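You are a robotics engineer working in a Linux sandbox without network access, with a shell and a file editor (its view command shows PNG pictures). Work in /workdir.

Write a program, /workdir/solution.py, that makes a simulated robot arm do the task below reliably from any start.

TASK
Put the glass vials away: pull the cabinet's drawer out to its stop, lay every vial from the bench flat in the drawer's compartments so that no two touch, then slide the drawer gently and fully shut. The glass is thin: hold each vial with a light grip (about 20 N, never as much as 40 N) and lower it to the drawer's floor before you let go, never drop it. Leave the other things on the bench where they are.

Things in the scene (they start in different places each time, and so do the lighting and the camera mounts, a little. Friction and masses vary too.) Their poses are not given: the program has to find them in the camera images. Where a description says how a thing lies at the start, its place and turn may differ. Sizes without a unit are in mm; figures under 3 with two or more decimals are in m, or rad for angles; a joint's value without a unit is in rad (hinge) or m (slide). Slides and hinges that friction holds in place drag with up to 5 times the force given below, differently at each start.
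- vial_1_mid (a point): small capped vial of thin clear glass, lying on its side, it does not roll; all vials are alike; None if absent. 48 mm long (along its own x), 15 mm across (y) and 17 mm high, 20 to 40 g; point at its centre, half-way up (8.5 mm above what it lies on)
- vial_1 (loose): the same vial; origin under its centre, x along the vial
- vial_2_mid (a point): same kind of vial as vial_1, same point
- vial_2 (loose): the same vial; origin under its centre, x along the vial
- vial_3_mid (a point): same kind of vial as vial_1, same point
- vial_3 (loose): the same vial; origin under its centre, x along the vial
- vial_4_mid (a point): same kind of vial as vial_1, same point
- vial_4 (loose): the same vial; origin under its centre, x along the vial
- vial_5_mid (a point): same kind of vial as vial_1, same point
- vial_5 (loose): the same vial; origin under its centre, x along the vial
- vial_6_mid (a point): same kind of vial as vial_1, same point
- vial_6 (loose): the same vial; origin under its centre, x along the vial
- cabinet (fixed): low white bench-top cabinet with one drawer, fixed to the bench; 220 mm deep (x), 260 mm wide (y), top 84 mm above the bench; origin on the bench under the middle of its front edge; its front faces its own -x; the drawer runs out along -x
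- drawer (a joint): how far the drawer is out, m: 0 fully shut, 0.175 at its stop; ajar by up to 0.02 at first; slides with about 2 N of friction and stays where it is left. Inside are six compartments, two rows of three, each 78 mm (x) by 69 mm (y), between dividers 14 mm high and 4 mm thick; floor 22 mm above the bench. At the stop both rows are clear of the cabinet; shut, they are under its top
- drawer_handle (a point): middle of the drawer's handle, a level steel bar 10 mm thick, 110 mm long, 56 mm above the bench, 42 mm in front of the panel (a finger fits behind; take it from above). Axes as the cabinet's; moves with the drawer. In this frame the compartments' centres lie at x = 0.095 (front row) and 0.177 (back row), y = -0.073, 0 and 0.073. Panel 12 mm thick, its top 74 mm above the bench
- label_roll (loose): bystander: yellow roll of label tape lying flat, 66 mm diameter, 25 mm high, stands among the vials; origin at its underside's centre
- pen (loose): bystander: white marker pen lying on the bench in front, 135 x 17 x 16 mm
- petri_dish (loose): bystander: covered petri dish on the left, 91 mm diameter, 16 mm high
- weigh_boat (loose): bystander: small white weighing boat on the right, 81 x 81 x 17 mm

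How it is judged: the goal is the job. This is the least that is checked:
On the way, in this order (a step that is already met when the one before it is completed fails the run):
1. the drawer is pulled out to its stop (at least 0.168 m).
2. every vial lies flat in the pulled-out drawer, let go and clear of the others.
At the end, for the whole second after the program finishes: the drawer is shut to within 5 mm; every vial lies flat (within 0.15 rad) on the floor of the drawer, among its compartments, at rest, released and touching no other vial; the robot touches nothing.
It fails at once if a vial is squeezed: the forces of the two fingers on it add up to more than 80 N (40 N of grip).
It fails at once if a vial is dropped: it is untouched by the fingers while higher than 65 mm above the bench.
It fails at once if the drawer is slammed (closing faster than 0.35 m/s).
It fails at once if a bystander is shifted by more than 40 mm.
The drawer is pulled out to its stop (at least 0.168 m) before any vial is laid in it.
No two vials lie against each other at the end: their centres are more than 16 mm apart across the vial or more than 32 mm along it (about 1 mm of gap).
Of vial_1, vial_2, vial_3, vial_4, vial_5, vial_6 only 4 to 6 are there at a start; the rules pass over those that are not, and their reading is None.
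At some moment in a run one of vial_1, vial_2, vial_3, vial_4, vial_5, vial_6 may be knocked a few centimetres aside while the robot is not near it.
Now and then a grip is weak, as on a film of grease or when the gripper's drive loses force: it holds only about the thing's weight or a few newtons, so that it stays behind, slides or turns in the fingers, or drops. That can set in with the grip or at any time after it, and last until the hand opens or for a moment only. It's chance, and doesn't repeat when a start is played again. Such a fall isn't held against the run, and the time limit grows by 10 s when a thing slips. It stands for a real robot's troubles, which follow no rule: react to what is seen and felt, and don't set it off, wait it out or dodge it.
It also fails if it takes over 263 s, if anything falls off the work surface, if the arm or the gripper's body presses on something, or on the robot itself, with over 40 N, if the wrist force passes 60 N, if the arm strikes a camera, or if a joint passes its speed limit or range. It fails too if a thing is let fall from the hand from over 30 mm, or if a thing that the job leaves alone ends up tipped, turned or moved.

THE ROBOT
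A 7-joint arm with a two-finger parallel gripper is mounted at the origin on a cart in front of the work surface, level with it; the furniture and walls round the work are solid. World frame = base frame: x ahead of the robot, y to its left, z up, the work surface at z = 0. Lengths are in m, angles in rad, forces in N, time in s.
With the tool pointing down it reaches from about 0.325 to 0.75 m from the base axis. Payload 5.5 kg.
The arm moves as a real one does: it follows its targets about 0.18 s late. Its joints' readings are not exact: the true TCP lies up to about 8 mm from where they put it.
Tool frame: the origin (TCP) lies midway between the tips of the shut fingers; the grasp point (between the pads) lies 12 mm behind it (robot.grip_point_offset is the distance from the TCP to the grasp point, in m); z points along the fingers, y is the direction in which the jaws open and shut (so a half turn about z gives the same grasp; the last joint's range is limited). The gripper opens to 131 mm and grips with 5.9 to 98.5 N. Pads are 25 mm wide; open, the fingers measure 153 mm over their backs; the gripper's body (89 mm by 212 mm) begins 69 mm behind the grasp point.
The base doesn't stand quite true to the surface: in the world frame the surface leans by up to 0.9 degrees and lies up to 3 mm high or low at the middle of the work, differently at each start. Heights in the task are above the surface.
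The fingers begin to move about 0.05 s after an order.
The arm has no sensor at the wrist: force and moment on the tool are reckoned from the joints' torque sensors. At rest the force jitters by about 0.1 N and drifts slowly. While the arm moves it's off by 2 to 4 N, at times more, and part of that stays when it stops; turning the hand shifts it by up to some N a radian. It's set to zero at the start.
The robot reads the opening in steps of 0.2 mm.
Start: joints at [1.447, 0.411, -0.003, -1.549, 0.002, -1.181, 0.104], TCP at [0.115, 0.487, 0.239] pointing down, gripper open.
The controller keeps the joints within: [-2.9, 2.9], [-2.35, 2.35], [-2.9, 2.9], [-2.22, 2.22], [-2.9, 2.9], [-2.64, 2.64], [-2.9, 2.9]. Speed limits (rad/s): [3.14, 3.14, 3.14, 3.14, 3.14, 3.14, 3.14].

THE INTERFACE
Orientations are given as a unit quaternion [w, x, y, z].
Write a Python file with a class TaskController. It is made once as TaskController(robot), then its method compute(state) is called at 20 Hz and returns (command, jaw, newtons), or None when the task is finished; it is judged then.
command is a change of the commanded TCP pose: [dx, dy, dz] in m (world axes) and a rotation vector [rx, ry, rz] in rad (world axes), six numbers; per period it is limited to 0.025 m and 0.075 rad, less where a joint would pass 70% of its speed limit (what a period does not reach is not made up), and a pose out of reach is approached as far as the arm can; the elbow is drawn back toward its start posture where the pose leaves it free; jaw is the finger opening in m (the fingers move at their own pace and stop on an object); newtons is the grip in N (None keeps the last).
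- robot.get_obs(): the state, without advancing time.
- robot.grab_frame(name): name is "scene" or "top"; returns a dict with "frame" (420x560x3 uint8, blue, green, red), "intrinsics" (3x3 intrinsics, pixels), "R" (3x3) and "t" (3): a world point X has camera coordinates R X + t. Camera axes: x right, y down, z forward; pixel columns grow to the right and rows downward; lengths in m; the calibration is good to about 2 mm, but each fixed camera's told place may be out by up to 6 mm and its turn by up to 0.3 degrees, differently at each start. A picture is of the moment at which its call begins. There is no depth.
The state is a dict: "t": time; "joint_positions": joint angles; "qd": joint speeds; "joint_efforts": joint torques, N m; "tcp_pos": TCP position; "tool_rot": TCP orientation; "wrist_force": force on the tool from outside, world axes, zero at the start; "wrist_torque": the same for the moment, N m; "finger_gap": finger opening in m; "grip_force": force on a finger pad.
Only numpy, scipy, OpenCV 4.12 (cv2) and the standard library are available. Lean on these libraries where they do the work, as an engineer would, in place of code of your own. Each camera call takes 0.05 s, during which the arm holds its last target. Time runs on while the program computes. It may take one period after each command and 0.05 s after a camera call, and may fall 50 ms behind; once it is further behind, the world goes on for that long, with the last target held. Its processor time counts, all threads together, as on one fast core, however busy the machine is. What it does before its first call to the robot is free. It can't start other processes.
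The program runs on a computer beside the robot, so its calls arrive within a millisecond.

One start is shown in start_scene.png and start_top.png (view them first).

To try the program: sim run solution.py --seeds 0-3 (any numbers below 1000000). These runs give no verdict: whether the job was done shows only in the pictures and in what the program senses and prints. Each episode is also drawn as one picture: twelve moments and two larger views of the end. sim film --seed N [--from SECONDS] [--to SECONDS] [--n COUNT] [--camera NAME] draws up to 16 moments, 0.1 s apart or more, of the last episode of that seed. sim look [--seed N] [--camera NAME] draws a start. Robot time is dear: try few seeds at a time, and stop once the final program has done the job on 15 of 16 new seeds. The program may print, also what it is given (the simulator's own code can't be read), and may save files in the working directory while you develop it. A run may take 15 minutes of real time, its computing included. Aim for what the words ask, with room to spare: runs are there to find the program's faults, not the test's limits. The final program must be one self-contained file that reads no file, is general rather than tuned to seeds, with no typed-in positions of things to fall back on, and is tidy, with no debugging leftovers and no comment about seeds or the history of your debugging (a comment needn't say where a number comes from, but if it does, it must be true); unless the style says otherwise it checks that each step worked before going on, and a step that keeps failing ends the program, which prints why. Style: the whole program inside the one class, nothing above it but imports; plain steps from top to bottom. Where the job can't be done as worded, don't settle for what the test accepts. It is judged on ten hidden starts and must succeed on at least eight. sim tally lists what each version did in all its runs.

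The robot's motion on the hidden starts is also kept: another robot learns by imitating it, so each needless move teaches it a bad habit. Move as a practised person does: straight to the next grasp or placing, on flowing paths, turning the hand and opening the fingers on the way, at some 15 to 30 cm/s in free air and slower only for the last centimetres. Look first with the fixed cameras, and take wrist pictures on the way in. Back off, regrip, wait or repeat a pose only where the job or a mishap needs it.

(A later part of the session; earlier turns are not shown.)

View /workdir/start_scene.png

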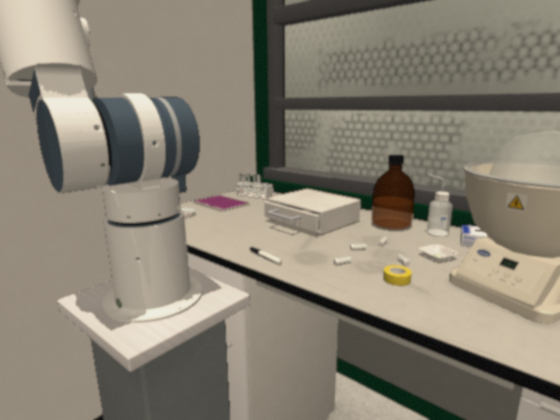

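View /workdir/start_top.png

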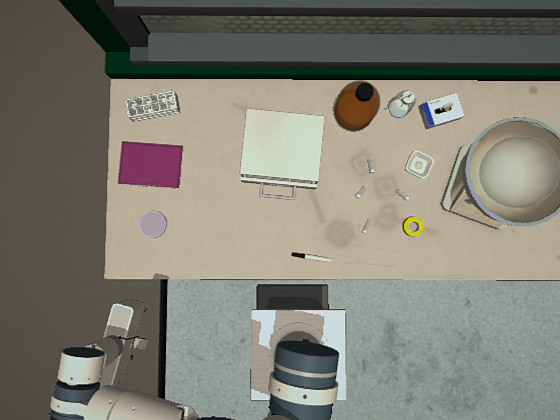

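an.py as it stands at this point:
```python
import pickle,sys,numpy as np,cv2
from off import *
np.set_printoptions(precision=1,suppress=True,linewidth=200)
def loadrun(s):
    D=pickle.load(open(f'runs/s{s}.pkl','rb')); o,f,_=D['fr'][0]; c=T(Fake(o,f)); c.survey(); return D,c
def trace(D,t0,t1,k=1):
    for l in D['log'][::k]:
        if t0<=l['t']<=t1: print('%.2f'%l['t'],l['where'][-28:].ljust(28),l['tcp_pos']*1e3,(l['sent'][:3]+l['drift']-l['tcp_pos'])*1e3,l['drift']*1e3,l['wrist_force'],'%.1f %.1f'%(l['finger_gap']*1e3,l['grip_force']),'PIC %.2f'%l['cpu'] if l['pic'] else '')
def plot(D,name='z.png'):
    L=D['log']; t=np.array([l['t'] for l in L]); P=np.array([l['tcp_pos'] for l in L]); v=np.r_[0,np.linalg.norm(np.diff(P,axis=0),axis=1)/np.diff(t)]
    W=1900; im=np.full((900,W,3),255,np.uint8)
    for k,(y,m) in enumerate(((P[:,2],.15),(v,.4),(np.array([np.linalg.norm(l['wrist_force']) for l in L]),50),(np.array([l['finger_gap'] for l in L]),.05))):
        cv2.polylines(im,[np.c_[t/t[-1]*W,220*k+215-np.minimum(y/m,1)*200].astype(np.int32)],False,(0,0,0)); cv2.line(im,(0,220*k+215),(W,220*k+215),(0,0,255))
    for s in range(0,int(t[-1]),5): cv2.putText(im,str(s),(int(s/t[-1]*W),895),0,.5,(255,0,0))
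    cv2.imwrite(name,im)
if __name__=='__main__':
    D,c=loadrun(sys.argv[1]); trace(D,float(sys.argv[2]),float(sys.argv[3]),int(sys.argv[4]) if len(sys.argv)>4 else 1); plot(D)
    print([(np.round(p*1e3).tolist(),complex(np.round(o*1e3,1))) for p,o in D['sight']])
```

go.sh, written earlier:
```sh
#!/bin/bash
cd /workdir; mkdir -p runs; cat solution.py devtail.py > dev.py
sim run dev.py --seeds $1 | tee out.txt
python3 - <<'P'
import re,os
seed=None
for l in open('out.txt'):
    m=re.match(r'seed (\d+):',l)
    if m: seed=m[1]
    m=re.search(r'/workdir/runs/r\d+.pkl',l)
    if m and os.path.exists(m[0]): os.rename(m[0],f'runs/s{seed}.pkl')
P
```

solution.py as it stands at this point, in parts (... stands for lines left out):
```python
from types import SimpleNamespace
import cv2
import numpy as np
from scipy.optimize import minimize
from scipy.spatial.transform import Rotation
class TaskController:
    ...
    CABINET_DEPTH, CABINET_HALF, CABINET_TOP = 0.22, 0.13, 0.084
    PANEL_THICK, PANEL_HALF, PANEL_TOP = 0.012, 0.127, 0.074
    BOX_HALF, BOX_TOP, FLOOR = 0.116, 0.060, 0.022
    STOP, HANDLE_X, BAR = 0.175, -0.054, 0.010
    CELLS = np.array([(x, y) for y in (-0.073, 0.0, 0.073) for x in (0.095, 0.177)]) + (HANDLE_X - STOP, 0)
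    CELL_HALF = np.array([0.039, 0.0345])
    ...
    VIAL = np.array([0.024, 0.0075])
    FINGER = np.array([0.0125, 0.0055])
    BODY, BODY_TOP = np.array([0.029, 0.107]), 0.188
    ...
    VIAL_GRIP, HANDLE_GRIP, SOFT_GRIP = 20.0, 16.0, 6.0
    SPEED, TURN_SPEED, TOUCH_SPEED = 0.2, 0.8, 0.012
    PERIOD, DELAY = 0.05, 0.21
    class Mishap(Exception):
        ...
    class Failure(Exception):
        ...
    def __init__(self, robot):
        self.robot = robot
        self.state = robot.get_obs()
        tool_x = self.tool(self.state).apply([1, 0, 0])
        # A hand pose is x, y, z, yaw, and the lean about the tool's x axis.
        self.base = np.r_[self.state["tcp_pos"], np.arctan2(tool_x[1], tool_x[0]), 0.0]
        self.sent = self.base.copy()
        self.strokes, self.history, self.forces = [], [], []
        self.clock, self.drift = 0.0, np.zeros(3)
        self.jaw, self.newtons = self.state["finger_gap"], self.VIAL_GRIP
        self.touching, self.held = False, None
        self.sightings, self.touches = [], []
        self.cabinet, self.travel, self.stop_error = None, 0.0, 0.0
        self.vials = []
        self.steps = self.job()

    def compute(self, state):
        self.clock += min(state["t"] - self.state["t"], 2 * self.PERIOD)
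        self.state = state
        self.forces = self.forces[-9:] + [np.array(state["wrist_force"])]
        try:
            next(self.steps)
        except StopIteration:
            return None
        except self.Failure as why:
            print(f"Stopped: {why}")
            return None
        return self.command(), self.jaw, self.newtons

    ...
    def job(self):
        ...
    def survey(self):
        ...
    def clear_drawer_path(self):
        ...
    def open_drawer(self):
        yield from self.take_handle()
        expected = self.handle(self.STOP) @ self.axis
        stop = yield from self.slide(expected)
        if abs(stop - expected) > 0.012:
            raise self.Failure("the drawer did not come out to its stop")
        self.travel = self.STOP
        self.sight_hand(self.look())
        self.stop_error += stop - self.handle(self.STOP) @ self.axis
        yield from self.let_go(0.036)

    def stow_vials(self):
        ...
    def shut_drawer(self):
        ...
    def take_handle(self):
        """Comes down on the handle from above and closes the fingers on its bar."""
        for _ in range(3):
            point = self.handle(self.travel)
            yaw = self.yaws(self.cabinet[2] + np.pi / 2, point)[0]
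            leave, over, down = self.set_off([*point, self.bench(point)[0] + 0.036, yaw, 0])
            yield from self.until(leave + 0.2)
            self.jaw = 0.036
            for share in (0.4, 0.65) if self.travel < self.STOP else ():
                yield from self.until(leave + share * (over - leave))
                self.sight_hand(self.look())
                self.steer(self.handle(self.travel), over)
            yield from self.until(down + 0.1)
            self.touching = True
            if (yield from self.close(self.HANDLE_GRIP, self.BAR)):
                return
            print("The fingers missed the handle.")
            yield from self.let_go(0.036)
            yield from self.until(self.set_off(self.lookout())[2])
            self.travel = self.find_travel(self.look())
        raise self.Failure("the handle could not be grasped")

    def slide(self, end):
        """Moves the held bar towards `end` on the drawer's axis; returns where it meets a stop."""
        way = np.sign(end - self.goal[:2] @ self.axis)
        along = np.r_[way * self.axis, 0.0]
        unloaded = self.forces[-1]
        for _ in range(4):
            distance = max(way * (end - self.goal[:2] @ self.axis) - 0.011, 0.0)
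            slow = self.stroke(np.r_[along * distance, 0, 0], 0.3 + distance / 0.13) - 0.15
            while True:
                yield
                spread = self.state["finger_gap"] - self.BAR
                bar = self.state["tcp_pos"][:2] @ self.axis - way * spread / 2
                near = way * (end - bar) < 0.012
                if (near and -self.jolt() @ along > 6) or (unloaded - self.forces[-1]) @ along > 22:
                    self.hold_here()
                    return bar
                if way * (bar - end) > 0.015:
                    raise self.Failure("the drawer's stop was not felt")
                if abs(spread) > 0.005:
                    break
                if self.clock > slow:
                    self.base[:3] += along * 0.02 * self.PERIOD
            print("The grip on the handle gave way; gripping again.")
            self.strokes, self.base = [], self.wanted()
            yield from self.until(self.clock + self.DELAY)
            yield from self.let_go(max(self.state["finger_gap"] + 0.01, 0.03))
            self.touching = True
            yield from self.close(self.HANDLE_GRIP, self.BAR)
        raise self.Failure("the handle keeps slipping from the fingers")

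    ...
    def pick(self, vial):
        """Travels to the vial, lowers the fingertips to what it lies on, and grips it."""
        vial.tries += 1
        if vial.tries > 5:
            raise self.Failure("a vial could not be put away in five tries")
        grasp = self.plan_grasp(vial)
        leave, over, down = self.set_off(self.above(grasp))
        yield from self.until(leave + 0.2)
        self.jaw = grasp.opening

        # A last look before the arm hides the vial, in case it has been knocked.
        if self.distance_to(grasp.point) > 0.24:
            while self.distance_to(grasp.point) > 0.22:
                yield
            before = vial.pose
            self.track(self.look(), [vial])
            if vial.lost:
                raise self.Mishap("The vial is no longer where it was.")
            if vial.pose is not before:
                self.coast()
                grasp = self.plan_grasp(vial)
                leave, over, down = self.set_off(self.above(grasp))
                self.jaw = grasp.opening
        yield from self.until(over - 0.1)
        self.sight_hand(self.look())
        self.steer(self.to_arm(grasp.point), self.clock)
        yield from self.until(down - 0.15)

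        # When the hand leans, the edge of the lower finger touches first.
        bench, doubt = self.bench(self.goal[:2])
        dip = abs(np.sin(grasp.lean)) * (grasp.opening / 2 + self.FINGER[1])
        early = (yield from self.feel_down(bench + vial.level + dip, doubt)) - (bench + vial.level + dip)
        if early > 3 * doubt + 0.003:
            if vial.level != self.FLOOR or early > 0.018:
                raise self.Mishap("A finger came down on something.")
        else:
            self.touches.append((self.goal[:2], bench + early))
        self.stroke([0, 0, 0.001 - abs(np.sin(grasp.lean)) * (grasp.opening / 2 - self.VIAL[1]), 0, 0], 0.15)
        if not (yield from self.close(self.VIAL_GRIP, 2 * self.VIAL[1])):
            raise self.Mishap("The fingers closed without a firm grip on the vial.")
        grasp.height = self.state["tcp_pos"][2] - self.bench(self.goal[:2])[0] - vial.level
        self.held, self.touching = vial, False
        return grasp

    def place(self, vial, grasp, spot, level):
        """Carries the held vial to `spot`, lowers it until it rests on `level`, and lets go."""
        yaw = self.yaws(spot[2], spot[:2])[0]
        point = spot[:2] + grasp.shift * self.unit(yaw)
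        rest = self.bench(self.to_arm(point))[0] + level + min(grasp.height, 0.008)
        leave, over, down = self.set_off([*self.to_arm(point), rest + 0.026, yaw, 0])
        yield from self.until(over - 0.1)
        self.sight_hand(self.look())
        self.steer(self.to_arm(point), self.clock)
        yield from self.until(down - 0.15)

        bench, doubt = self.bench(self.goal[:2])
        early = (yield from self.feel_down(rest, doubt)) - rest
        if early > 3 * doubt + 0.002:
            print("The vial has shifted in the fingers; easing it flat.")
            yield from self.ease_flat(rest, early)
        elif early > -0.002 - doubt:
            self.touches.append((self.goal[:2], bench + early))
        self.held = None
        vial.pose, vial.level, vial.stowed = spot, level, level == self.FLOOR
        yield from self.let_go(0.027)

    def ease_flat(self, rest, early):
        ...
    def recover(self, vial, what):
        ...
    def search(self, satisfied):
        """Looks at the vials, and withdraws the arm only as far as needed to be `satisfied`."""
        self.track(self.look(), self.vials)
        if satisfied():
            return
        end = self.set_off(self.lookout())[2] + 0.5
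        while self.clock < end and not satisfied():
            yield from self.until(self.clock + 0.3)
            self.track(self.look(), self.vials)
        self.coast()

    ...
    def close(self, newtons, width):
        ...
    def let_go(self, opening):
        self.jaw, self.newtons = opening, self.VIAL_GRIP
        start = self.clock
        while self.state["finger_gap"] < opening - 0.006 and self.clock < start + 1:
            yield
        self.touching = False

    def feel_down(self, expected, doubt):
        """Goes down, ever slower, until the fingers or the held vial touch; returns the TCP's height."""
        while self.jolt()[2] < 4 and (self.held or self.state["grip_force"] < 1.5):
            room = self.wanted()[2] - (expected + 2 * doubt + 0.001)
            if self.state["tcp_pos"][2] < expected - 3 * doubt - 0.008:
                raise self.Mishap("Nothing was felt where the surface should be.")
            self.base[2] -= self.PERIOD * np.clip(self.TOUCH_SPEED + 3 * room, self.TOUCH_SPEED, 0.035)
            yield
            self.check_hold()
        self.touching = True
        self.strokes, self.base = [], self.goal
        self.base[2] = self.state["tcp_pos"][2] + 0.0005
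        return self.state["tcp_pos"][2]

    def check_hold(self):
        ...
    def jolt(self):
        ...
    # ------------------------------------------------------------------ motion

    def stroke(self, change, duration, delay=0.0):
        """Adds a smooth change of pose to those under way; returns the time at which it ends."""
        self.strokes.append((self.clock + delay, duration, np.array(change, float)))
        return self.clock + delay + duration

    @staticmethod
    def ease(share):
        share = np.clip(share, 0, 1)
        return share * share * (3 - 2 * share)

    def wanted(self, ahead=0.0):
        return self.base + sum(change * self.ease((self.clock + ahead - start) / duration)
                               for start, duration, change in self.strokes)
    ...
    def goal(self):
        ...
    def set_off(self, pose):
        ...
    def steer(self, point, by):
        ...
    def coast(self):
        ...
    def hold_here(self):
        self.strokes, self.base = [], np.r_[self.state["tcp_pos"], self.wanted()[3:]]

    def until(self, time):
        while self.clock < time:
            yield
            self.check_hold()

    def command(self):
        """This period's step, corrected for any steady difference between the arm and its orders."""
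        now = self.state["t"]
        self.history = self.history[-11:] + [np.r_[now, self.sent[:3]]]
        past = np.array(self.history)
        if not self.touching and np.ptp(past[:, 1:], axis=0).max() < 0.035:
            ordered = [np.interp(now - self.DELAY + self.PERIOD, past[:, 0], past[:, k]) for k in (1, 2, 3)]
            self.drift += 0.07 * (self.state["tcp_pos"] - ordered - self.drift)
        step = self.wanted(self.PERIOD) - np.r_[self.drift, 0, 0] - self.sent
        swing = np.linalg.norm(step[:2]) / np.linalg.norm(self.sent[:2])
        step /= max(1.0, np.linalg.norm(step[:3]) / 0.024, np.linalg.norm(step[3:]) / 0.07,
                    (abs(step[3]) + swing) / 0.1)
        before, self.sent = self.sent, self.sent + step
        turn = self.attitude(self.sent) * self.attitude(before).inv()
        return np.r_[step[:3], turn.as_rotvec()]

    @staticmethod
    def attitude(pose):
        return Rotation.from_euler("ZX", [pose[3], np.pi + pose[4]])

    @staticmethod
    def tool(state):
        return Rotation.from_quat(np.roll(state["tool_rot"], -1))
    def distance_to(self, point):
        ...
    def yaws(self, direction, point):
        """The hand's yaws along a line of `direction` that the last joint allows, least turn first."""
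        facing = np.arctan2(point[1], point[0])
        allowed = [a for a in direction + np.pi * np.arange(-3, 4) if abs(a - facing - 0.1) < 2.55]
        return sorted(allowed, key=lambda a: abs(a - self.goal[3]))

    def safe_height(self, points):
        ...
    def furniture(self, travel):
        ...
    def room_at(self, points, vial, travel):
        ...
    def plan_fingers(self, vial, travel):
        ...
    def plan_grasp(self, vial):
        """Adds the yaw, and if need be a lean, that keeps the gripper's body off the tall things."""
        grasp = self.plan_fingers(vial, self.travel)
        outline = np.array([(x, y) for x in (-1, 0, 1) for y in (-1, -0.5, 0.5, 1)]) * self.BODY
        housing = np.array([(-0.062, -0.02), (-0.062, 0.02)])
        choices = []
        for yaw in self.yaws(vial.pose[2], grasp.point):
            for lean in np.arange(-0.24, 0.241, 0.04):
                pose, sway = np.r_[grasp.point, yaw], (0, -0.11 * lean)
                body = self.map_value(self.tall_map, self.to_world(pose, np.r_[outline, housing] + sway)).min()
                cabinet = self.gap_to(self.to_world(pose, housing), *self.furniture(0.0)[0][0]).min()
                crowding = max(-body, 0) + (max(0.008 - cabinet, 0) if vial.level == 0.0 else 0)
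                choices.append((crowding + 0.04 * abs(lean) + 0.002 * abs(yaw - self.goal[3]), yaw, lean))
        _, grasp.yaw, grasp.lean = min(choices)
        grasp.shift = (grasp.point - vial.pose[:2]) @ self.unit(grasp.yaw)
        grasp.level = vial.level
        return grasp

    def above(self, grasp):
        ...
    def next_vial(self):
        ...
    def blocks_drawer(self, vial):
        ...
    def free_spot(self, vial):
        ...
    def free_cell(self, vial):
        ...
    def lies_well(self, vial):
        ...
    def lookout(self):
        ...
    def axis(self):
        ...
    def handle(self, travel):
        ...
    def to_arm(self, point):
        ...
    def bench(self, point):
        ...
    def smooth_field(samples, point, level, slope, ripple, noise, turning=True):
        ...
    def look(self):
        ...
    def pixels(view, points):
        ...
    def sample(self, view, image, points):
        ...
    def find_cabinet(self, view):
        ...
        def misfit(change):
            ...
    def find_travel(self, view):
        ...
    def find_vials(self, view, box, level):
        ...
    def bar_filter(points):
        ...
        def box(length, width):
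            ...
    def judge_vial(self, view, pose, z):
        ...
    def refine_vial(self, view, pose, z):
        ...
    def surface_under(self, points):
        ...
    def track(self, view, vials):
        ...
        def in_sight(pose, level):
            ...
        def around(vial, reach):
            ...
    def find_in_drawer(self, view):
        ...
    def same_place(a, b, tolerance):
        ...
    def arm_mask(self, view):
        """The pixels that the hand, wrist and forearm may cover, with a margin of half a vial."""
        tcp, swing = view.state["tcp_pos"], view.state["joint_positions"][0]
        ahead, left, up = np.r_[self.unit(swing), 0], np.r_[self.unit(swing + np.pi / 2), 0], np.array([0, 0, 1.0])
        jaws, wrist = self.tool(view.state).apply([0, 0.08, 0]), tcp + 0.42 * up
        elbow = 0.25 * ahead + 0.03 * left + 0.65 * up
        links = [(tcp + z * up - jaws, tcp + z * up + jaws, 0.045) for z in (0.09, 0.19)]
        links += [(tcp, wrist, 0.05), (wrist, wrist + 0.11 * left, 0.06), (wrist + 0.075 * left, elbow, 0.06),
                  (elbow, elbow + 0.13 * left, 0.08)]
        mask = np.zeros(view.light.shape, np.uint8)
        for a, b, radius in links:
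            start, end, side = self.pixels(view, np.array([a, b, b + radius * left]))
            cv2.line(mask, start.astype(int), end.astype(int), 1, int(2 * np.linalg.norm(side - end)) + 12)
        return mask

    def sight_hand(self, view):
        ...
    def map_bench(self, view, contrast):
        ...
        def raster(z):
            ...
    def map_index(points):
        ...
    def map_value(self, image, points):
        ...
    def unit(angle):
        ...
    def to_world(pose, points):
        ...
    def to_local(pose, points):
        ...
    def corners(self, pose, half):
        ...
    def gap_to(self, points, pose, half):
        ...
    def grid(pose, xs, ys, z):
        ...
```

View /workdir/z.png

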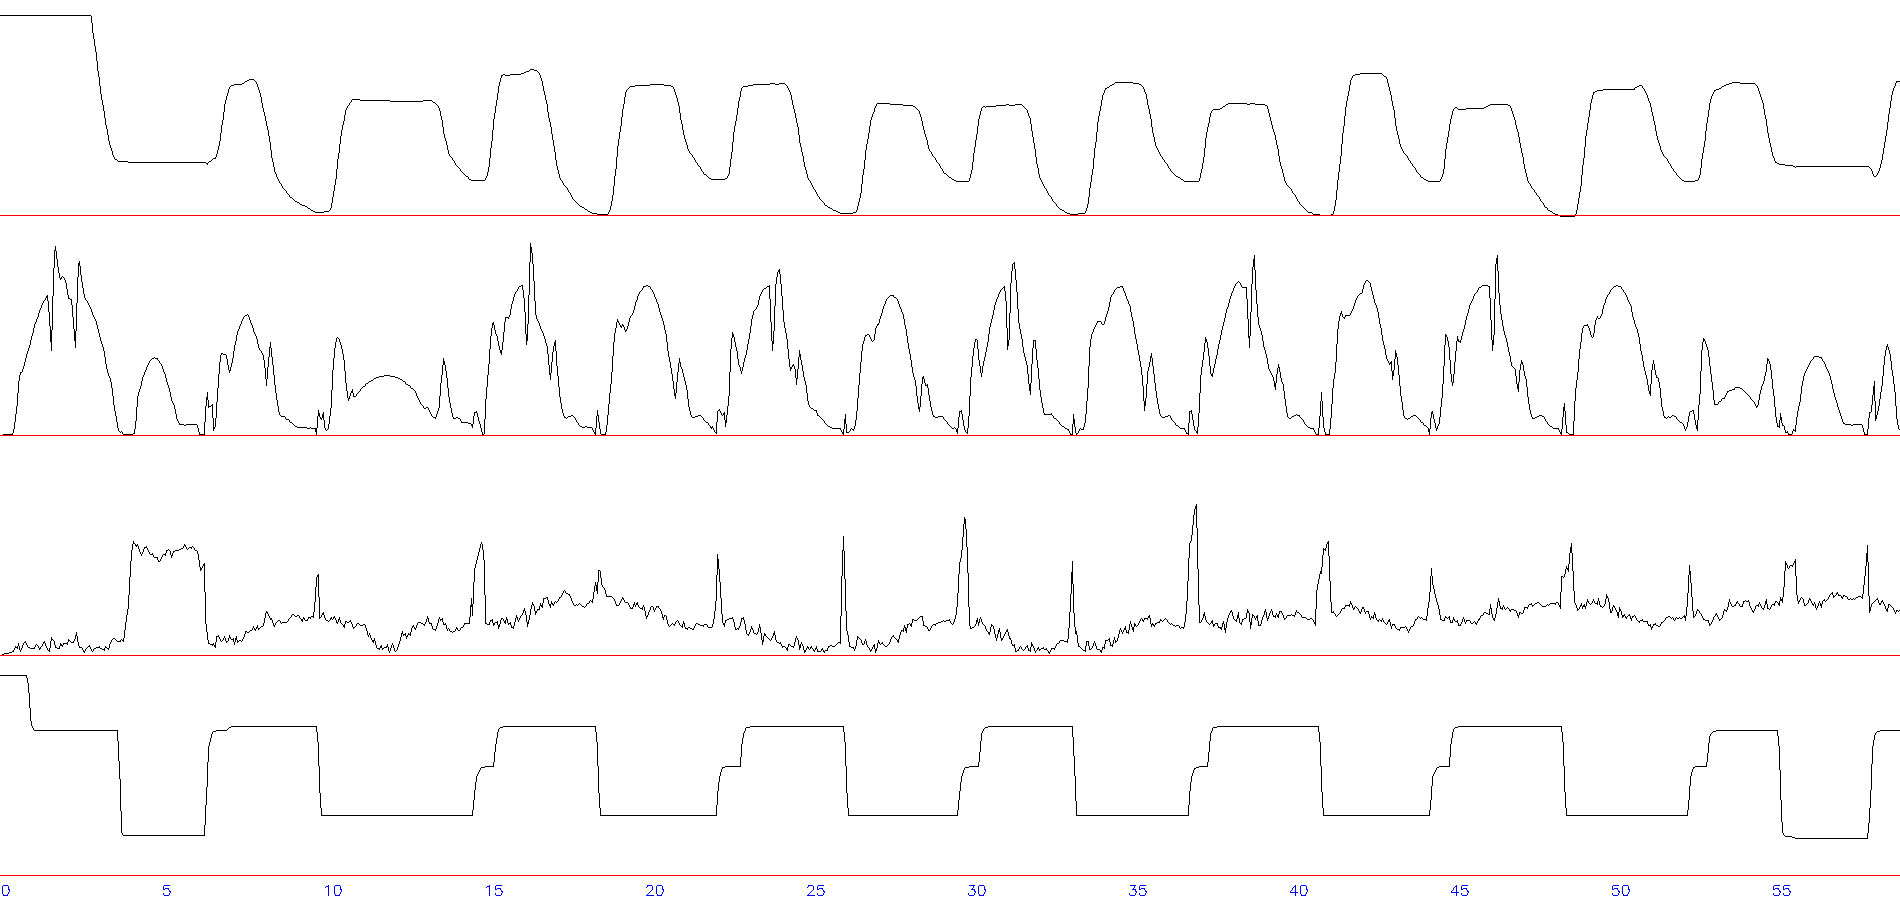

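```bash
cd /workdir; cat > fr.py <<'E'
from an import *
def sheet(s,sel=lambda m:True,name='z.png',N=20):
    D,c=loadrun(s); ims=[]
    for o,f,m in D['fr']:
        if not sel(m) : continue
        c.robot=Fake(o,f); v=c.look(); c.travel=m['travel']; im=f['frame'].copy(); k=2
        im=cv2.resize(im,None,fx=k,fy=k,interpolation=cv2.INTER_CUBIC); px=lambda P:np.rint((c.pixels(v,P)+.5)*k-.5).astype(np.int32)
        cv2.drawContours(im,[x*k for x in cv2.findContours(c.arm_mask(v),0,1)[0]],-1,(255,0,0),1)
        F=c.find_vials(v,(.25,.8,-.52,.45),0.)+(c.find_in_drawer(v) if c.travel==.175 else [])
        for w in F: cv2.polylines(im,[px(np.c_[c.corners(w.pose,c.VIAL+.006),[w.level+.012]*4])],True,(0,0,255))
        im=im[200:560,440:840].copy(); cv2.putText(im,'%.1f %s'%(o['t'],m['where'][:18]),(0,15),0,.5,(0,255,255)); ims.append(im)
    ims=(ims+[ims[0]*0]*N)[:N]; cv2.imwrite(name,np.vstack([np.hstack(ims[i*5:i*5+5]) for i in range(N//5)]))
if __name__=='__main__': sheet(sys.argv[1],N=25)
E
python3 fr.py 0; python3 - <<'E'
from an import *
D,c=loadrun(0)
r=[]
for l in D['log']:
    x=c.tool(l).apply([1,0,0]); yaw=np.arctan2(x[1],x[0]); az=np.arctan2(l['tcp_pos'][1],l['tcp_pos'][0]); r.append((l['joint_positions'][6]+yaw-az+np.pi)%(2*np.pi)-np.pi)
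print(np.percentile(r,[0,5,50,95,100])*1000)
Q=np.array([l['joint_positions'] for l in D['log']]); print(Q.min(0)*100,Q.max(0)*100)
print([l['grip_force'] for l in D['log'] if l['where'].endswith('place/until')][::25])
E
```

View /workdir/z.png

```text
[-97.8 -23.6  99.9 227.8 260.3]
[ -54.8   36.7  -26.6 -200.7  -19.2 -119.5 -245.6] [144.7 106.5  23.2 -98.9  24.2 -49.  206.1]
[19.981917142868042, 16.00825846195221, 16.007569134235382, 21.21606739690833, 19.99237686395645, 19.993087649345398, 19.990634322166443, 19.99641180038452, 19.998392164707184, 19.959820210933685, 20.050667531138515, 19.998426139354706]
```

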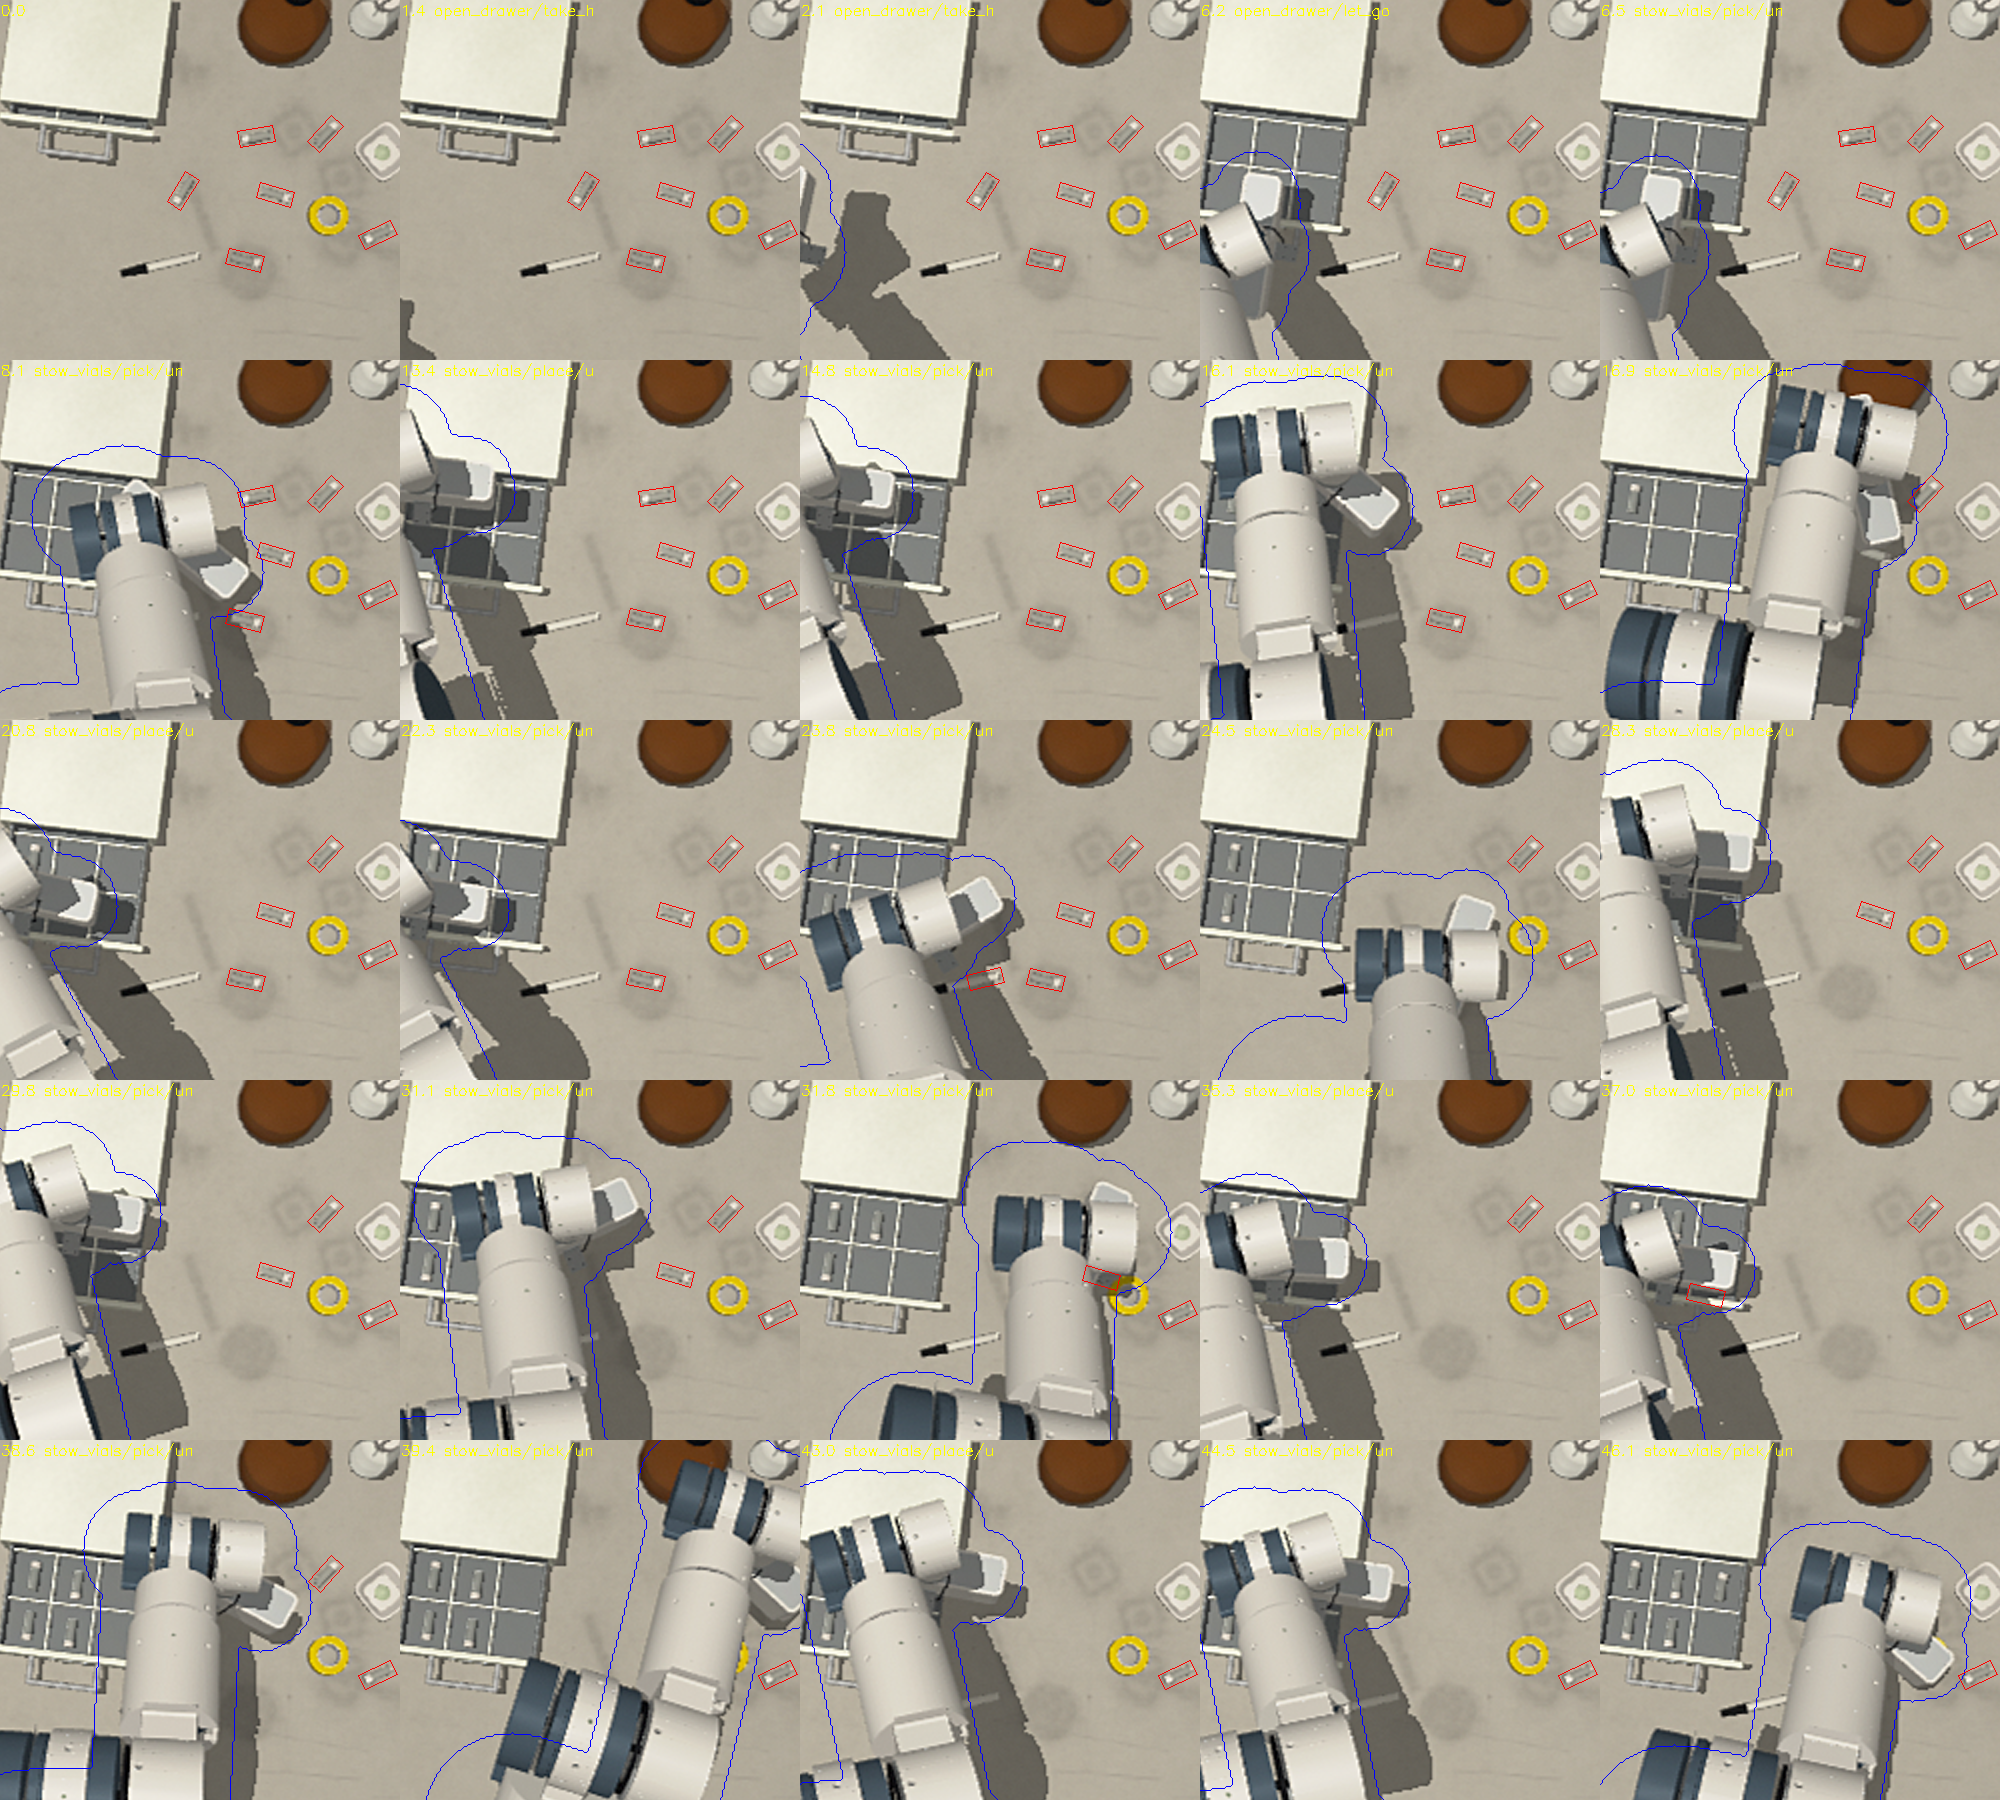

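```bash
cd /workdir; python3 - <<'E'
s=open('solution.py').read()
def R(a,b,n=1):
    global s
    assert s.count(a)>=1,a
    s=s.replace(a,b)
R('''        self.clock += min(state["t"] - self.state["t"], 2 * self.PERIOD)
''','''        self.clock += self.PERIOD
''')
R('''        self.clock, self.drift = 0.0, np.zeros(3)
''','''        self.clock, self.drift, self.drift_count = 0.0, np.zeros(3), 0
''')
R("self.touching, self.held = False, None","self.held = None")
R("        self.held, self.touching = vial, False\n","        self.held = vial\n")
s=''.join(l for l in s.splitlines(True) if l.strip() not in('self.touching = True','self.touching = False'))
a=s.index("    def command(self)"); b=s.index("        step = self.wanted(self.PERIOD)")
s=s[:a]+'''    def note_drift(self):
        """Averages the steady difference between the arm and its orders; for slow, free motion only."""
        past = np.array(self.history)
        ordered = [np.interp(self.state["t"] - self.DELAY, past[:, 0], past[:, k]) for k in (1, 2, 3)]
        self.drift_count = min(self.drift_count + 1, 25)
        change = (self.state["tcp_pos"] - ordered - self.drift) / self.drift_count
        self.drift += change
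        self.base[:3] += change
        self.stroke([*-change, 0, 0], 0.2)

    def command(self):
        """This period's step towards the wanted pose, kept within what the arm accepts."""
'''+s[b:]
R('''        turn = self.attitude(self.sent)''','''        self.history = self.history[-9:] + [np.r_[self.state["t"], self.sent[:3]]]
        turn = self.attitude(self.sent)''')
R('''            yield from self.until(down + 0.1)
''','''            yield from self.until(down + self.DELAY)
            self.note_drift()
            self.hold_here()
''')
R('''            self.base[2] -= self.PERIOD * np.clip(''','''            if room < -0.001:
                self.note_drift()
            self.base[2] -= self.PERIOD * np.clip(''')
R('''                if self.clock > slow:
''','''                side = self.forces[-1] - unloaded
                self.base[:3] += 1e-5 * (side - (side @ along) * along)  # give way to side loads
                if self.clock > slow:
''')
R("[0, 0, 0.001 - abs(np.sin(grasp.lean)) * (grasp.opening / 2 - self.VIAL[1]), 0, 0], 0.15)","[0, 0, -abs(np.sin(grasp.lean)) * (grasp.opening / 2 - self.VIAL[1]), 0, 0], 0.15)")
R('''        self.base[2] = self.state["tcp_pos"][2] + 0.0005
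''','''        self.base[2] = self.state["tcp_pos"][2] + (0.0005 if self.held else 0.003)
''')
R('''        if not (yield from self.close(self.VIAL_GRIP''','''        yield
        if not (yield from self.close(self.VIAL_GRIP''')
# pictures on the move
R('''                self.sight_hand(self.look())
                self.steer(self.handle''','''                self.sight_hand((yield from self.glance()))
                self.steer(self.handle''')
R("for share in (0.4, 0.65) if","for share in (0.65,) if")
R('''        yield from self.until(over - 0.1)
        self.sight_hand(self.look())''','''        yield from self.until(over - 0.15)
        self.sight_hand((yield from self.glance()))''')
R('''            before = vial.pose
            self.track(self.look(), [vial])''','''            before = vial.pose
            self.track((yield from self.glance()), [vial])''')
R("> 0.24:","> 0.25:");R("> 0.22:","> 0.235:")
R('''            yield from self.until(self.clock + 0.3)
            self.track(self.look(), self.vials)''','''            yield from self.until(self.clock + 0.4)
            self.track((yield from self.glance()), self.vials)''')
R('''    @staticmethod
    def pixels(''','''    def glance(self):
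        """A picture on the move; the period that it costs is made up half before and half after it."""
        self.clock += self.PERIOD / 2
        yield
        self.clock += self.PERIOD / 2
        return self.look()

    @staticmethod
    def pixels(''')
R("abs(a - facing - 0.1) < 2.55","abs(a - facing - 0.08) < 2.6")
R('''        for yaw in self.yaws(vial.pose[2], grasp.point):
''','''        for yaw in self.yaws(vial.pose[2], grasp.point):
            onward = min(abs(a - yaw) for a in self.yaws(self.cabinet[2], self.cabinet[:2]))
            turning = (yaw - self.goal[3]) ** 2 + onward ** 2
''')
R("0.002 * abs(yaw - self.goal[3]), yaw","0.0005 * turning, yaw")
R('''        tcp, swing = view.state["tcp_pos"], view.state["joint_positions"][0]''','''        tcp, (swing, shoulder) = view.state["tcp_pos"], view.state["joint_positions"][:2]''')
R("elbow = 0.25 * ahead + 0.03 * left + 0.65 * up","elbow = 0.4 * np.sin(shoulder) * ahead + 0.03 * left + (0.36 + 0.4 * np.cos(shoulder)) * up")
R("(wrist, wrist + 0.11 * left, 0.06)","(wrist, wrist + 0.11 * left, 0.05)")
open('solution.py','w').write(s)
E
./go.sh 35-37; python3 an.py 35 0 0 | tail -1
```

View /workdir/z.png

```text
seed 35: ran (57.38 s, 0.08 s of it while the program computed)
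  peaks (forces smoothed over 0.04 s; joint_speed as a share of its limit): {'wrist_N': 31.96, 'joint_speed': 0.42}
  printed:
    56.08 Done: 6 vials are in the shut drawer.
    56.08 /workdir/runs/r1799224560417.pkl stop_error 1.0 touch [-1.0, 0.9, -0.9, 1.3, -1.2, 0.3, -1.6, 0.0, -1.9, -0.4, -2.6, 0.2] sight 14
seed 36: ran (46.16 s, 0.11 s of it while the program computed)
  peaks (forces smoothed over 0.04 s; joint_speed as a share of its limit): {'wrist_N': 30.67, 'joint_speed': 0.39}
  printed:
    44.86 Done: 4 vials are in the shut drawer.
    44.86 /workdir/runs/r1799224560608.pkl stop_error 3.4 touch [-0.0, -1.5, 2.5, 0.7, 2.1, -0.0, 2.0, 1.3] sight 11
seed 37: ran (37.59 s, 1.64 s of it while the program computed)
  peaks (forces smoothed over 0.04 s; joint_speed as a share of its limit): {'wrist_N': 41.31, 'joint_speed': 0.5}
  printed:
    17.03 force /workdir/runs/r1799224560422.pkl stow_vials/place/until
    17.08 force /workdir/runs/r1799224560422.pkl stow_vials/place/until
    17.13 The vial slipped from the fingers.
    22.37 force /workdir/runs/r1799224560422.pkl stow_vials/place/until
    22.47 The vial slipped from the fingers.
    27.79 The vial slipped from the fingers.
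    32.84 The fingers closed without a firm grip on the vial.
    36.03 The vial is no longer where it was.
    36.03 Stopped: a vial could not be put away in five tries
    36.03 /workdir/runs/r1799224560422.pkl stop_error 2.4 touch [-0.1, 1.5, -0.3, -0.3, -0.2, -0.3] sight 5
seed 35 drawn, picture: /workdir/pics/film_48_35.png
seed 36 drawn, picture: /workdir/pics/film_48_36.png
seed 37 drawn, picture: /workdir/pics/film_48_37.png
3 run
[([113.0, 483.0], (-1.9+0.5j)), ([415.0, 188.0], (-2-4j)), ([389.0, 29.0], (-3.1-6.5j)), ([389.0, 29.0], (-4.8-1.7j)), ([509.0, -114.0], (-4.3-6.8j)), ([550.0, 100.0], (-4.1-4.9j)), ([613.0, -97.0], (-2-5j)), ([486.0, 93.0], (-3.8-4.2j)), ([424.0, -188.0], (-7-6j)), ([555.0, 30.0], (-4.3-4.7j)), ([484.0, 17.0], (-4.4-3.9j)), ([582.0, -43.0], (-4.9-5.3j)), ([412.0, -412.0], (-7.9-4.4j)), ([492.0, -50.0], (-4.6-5.4j))]
```

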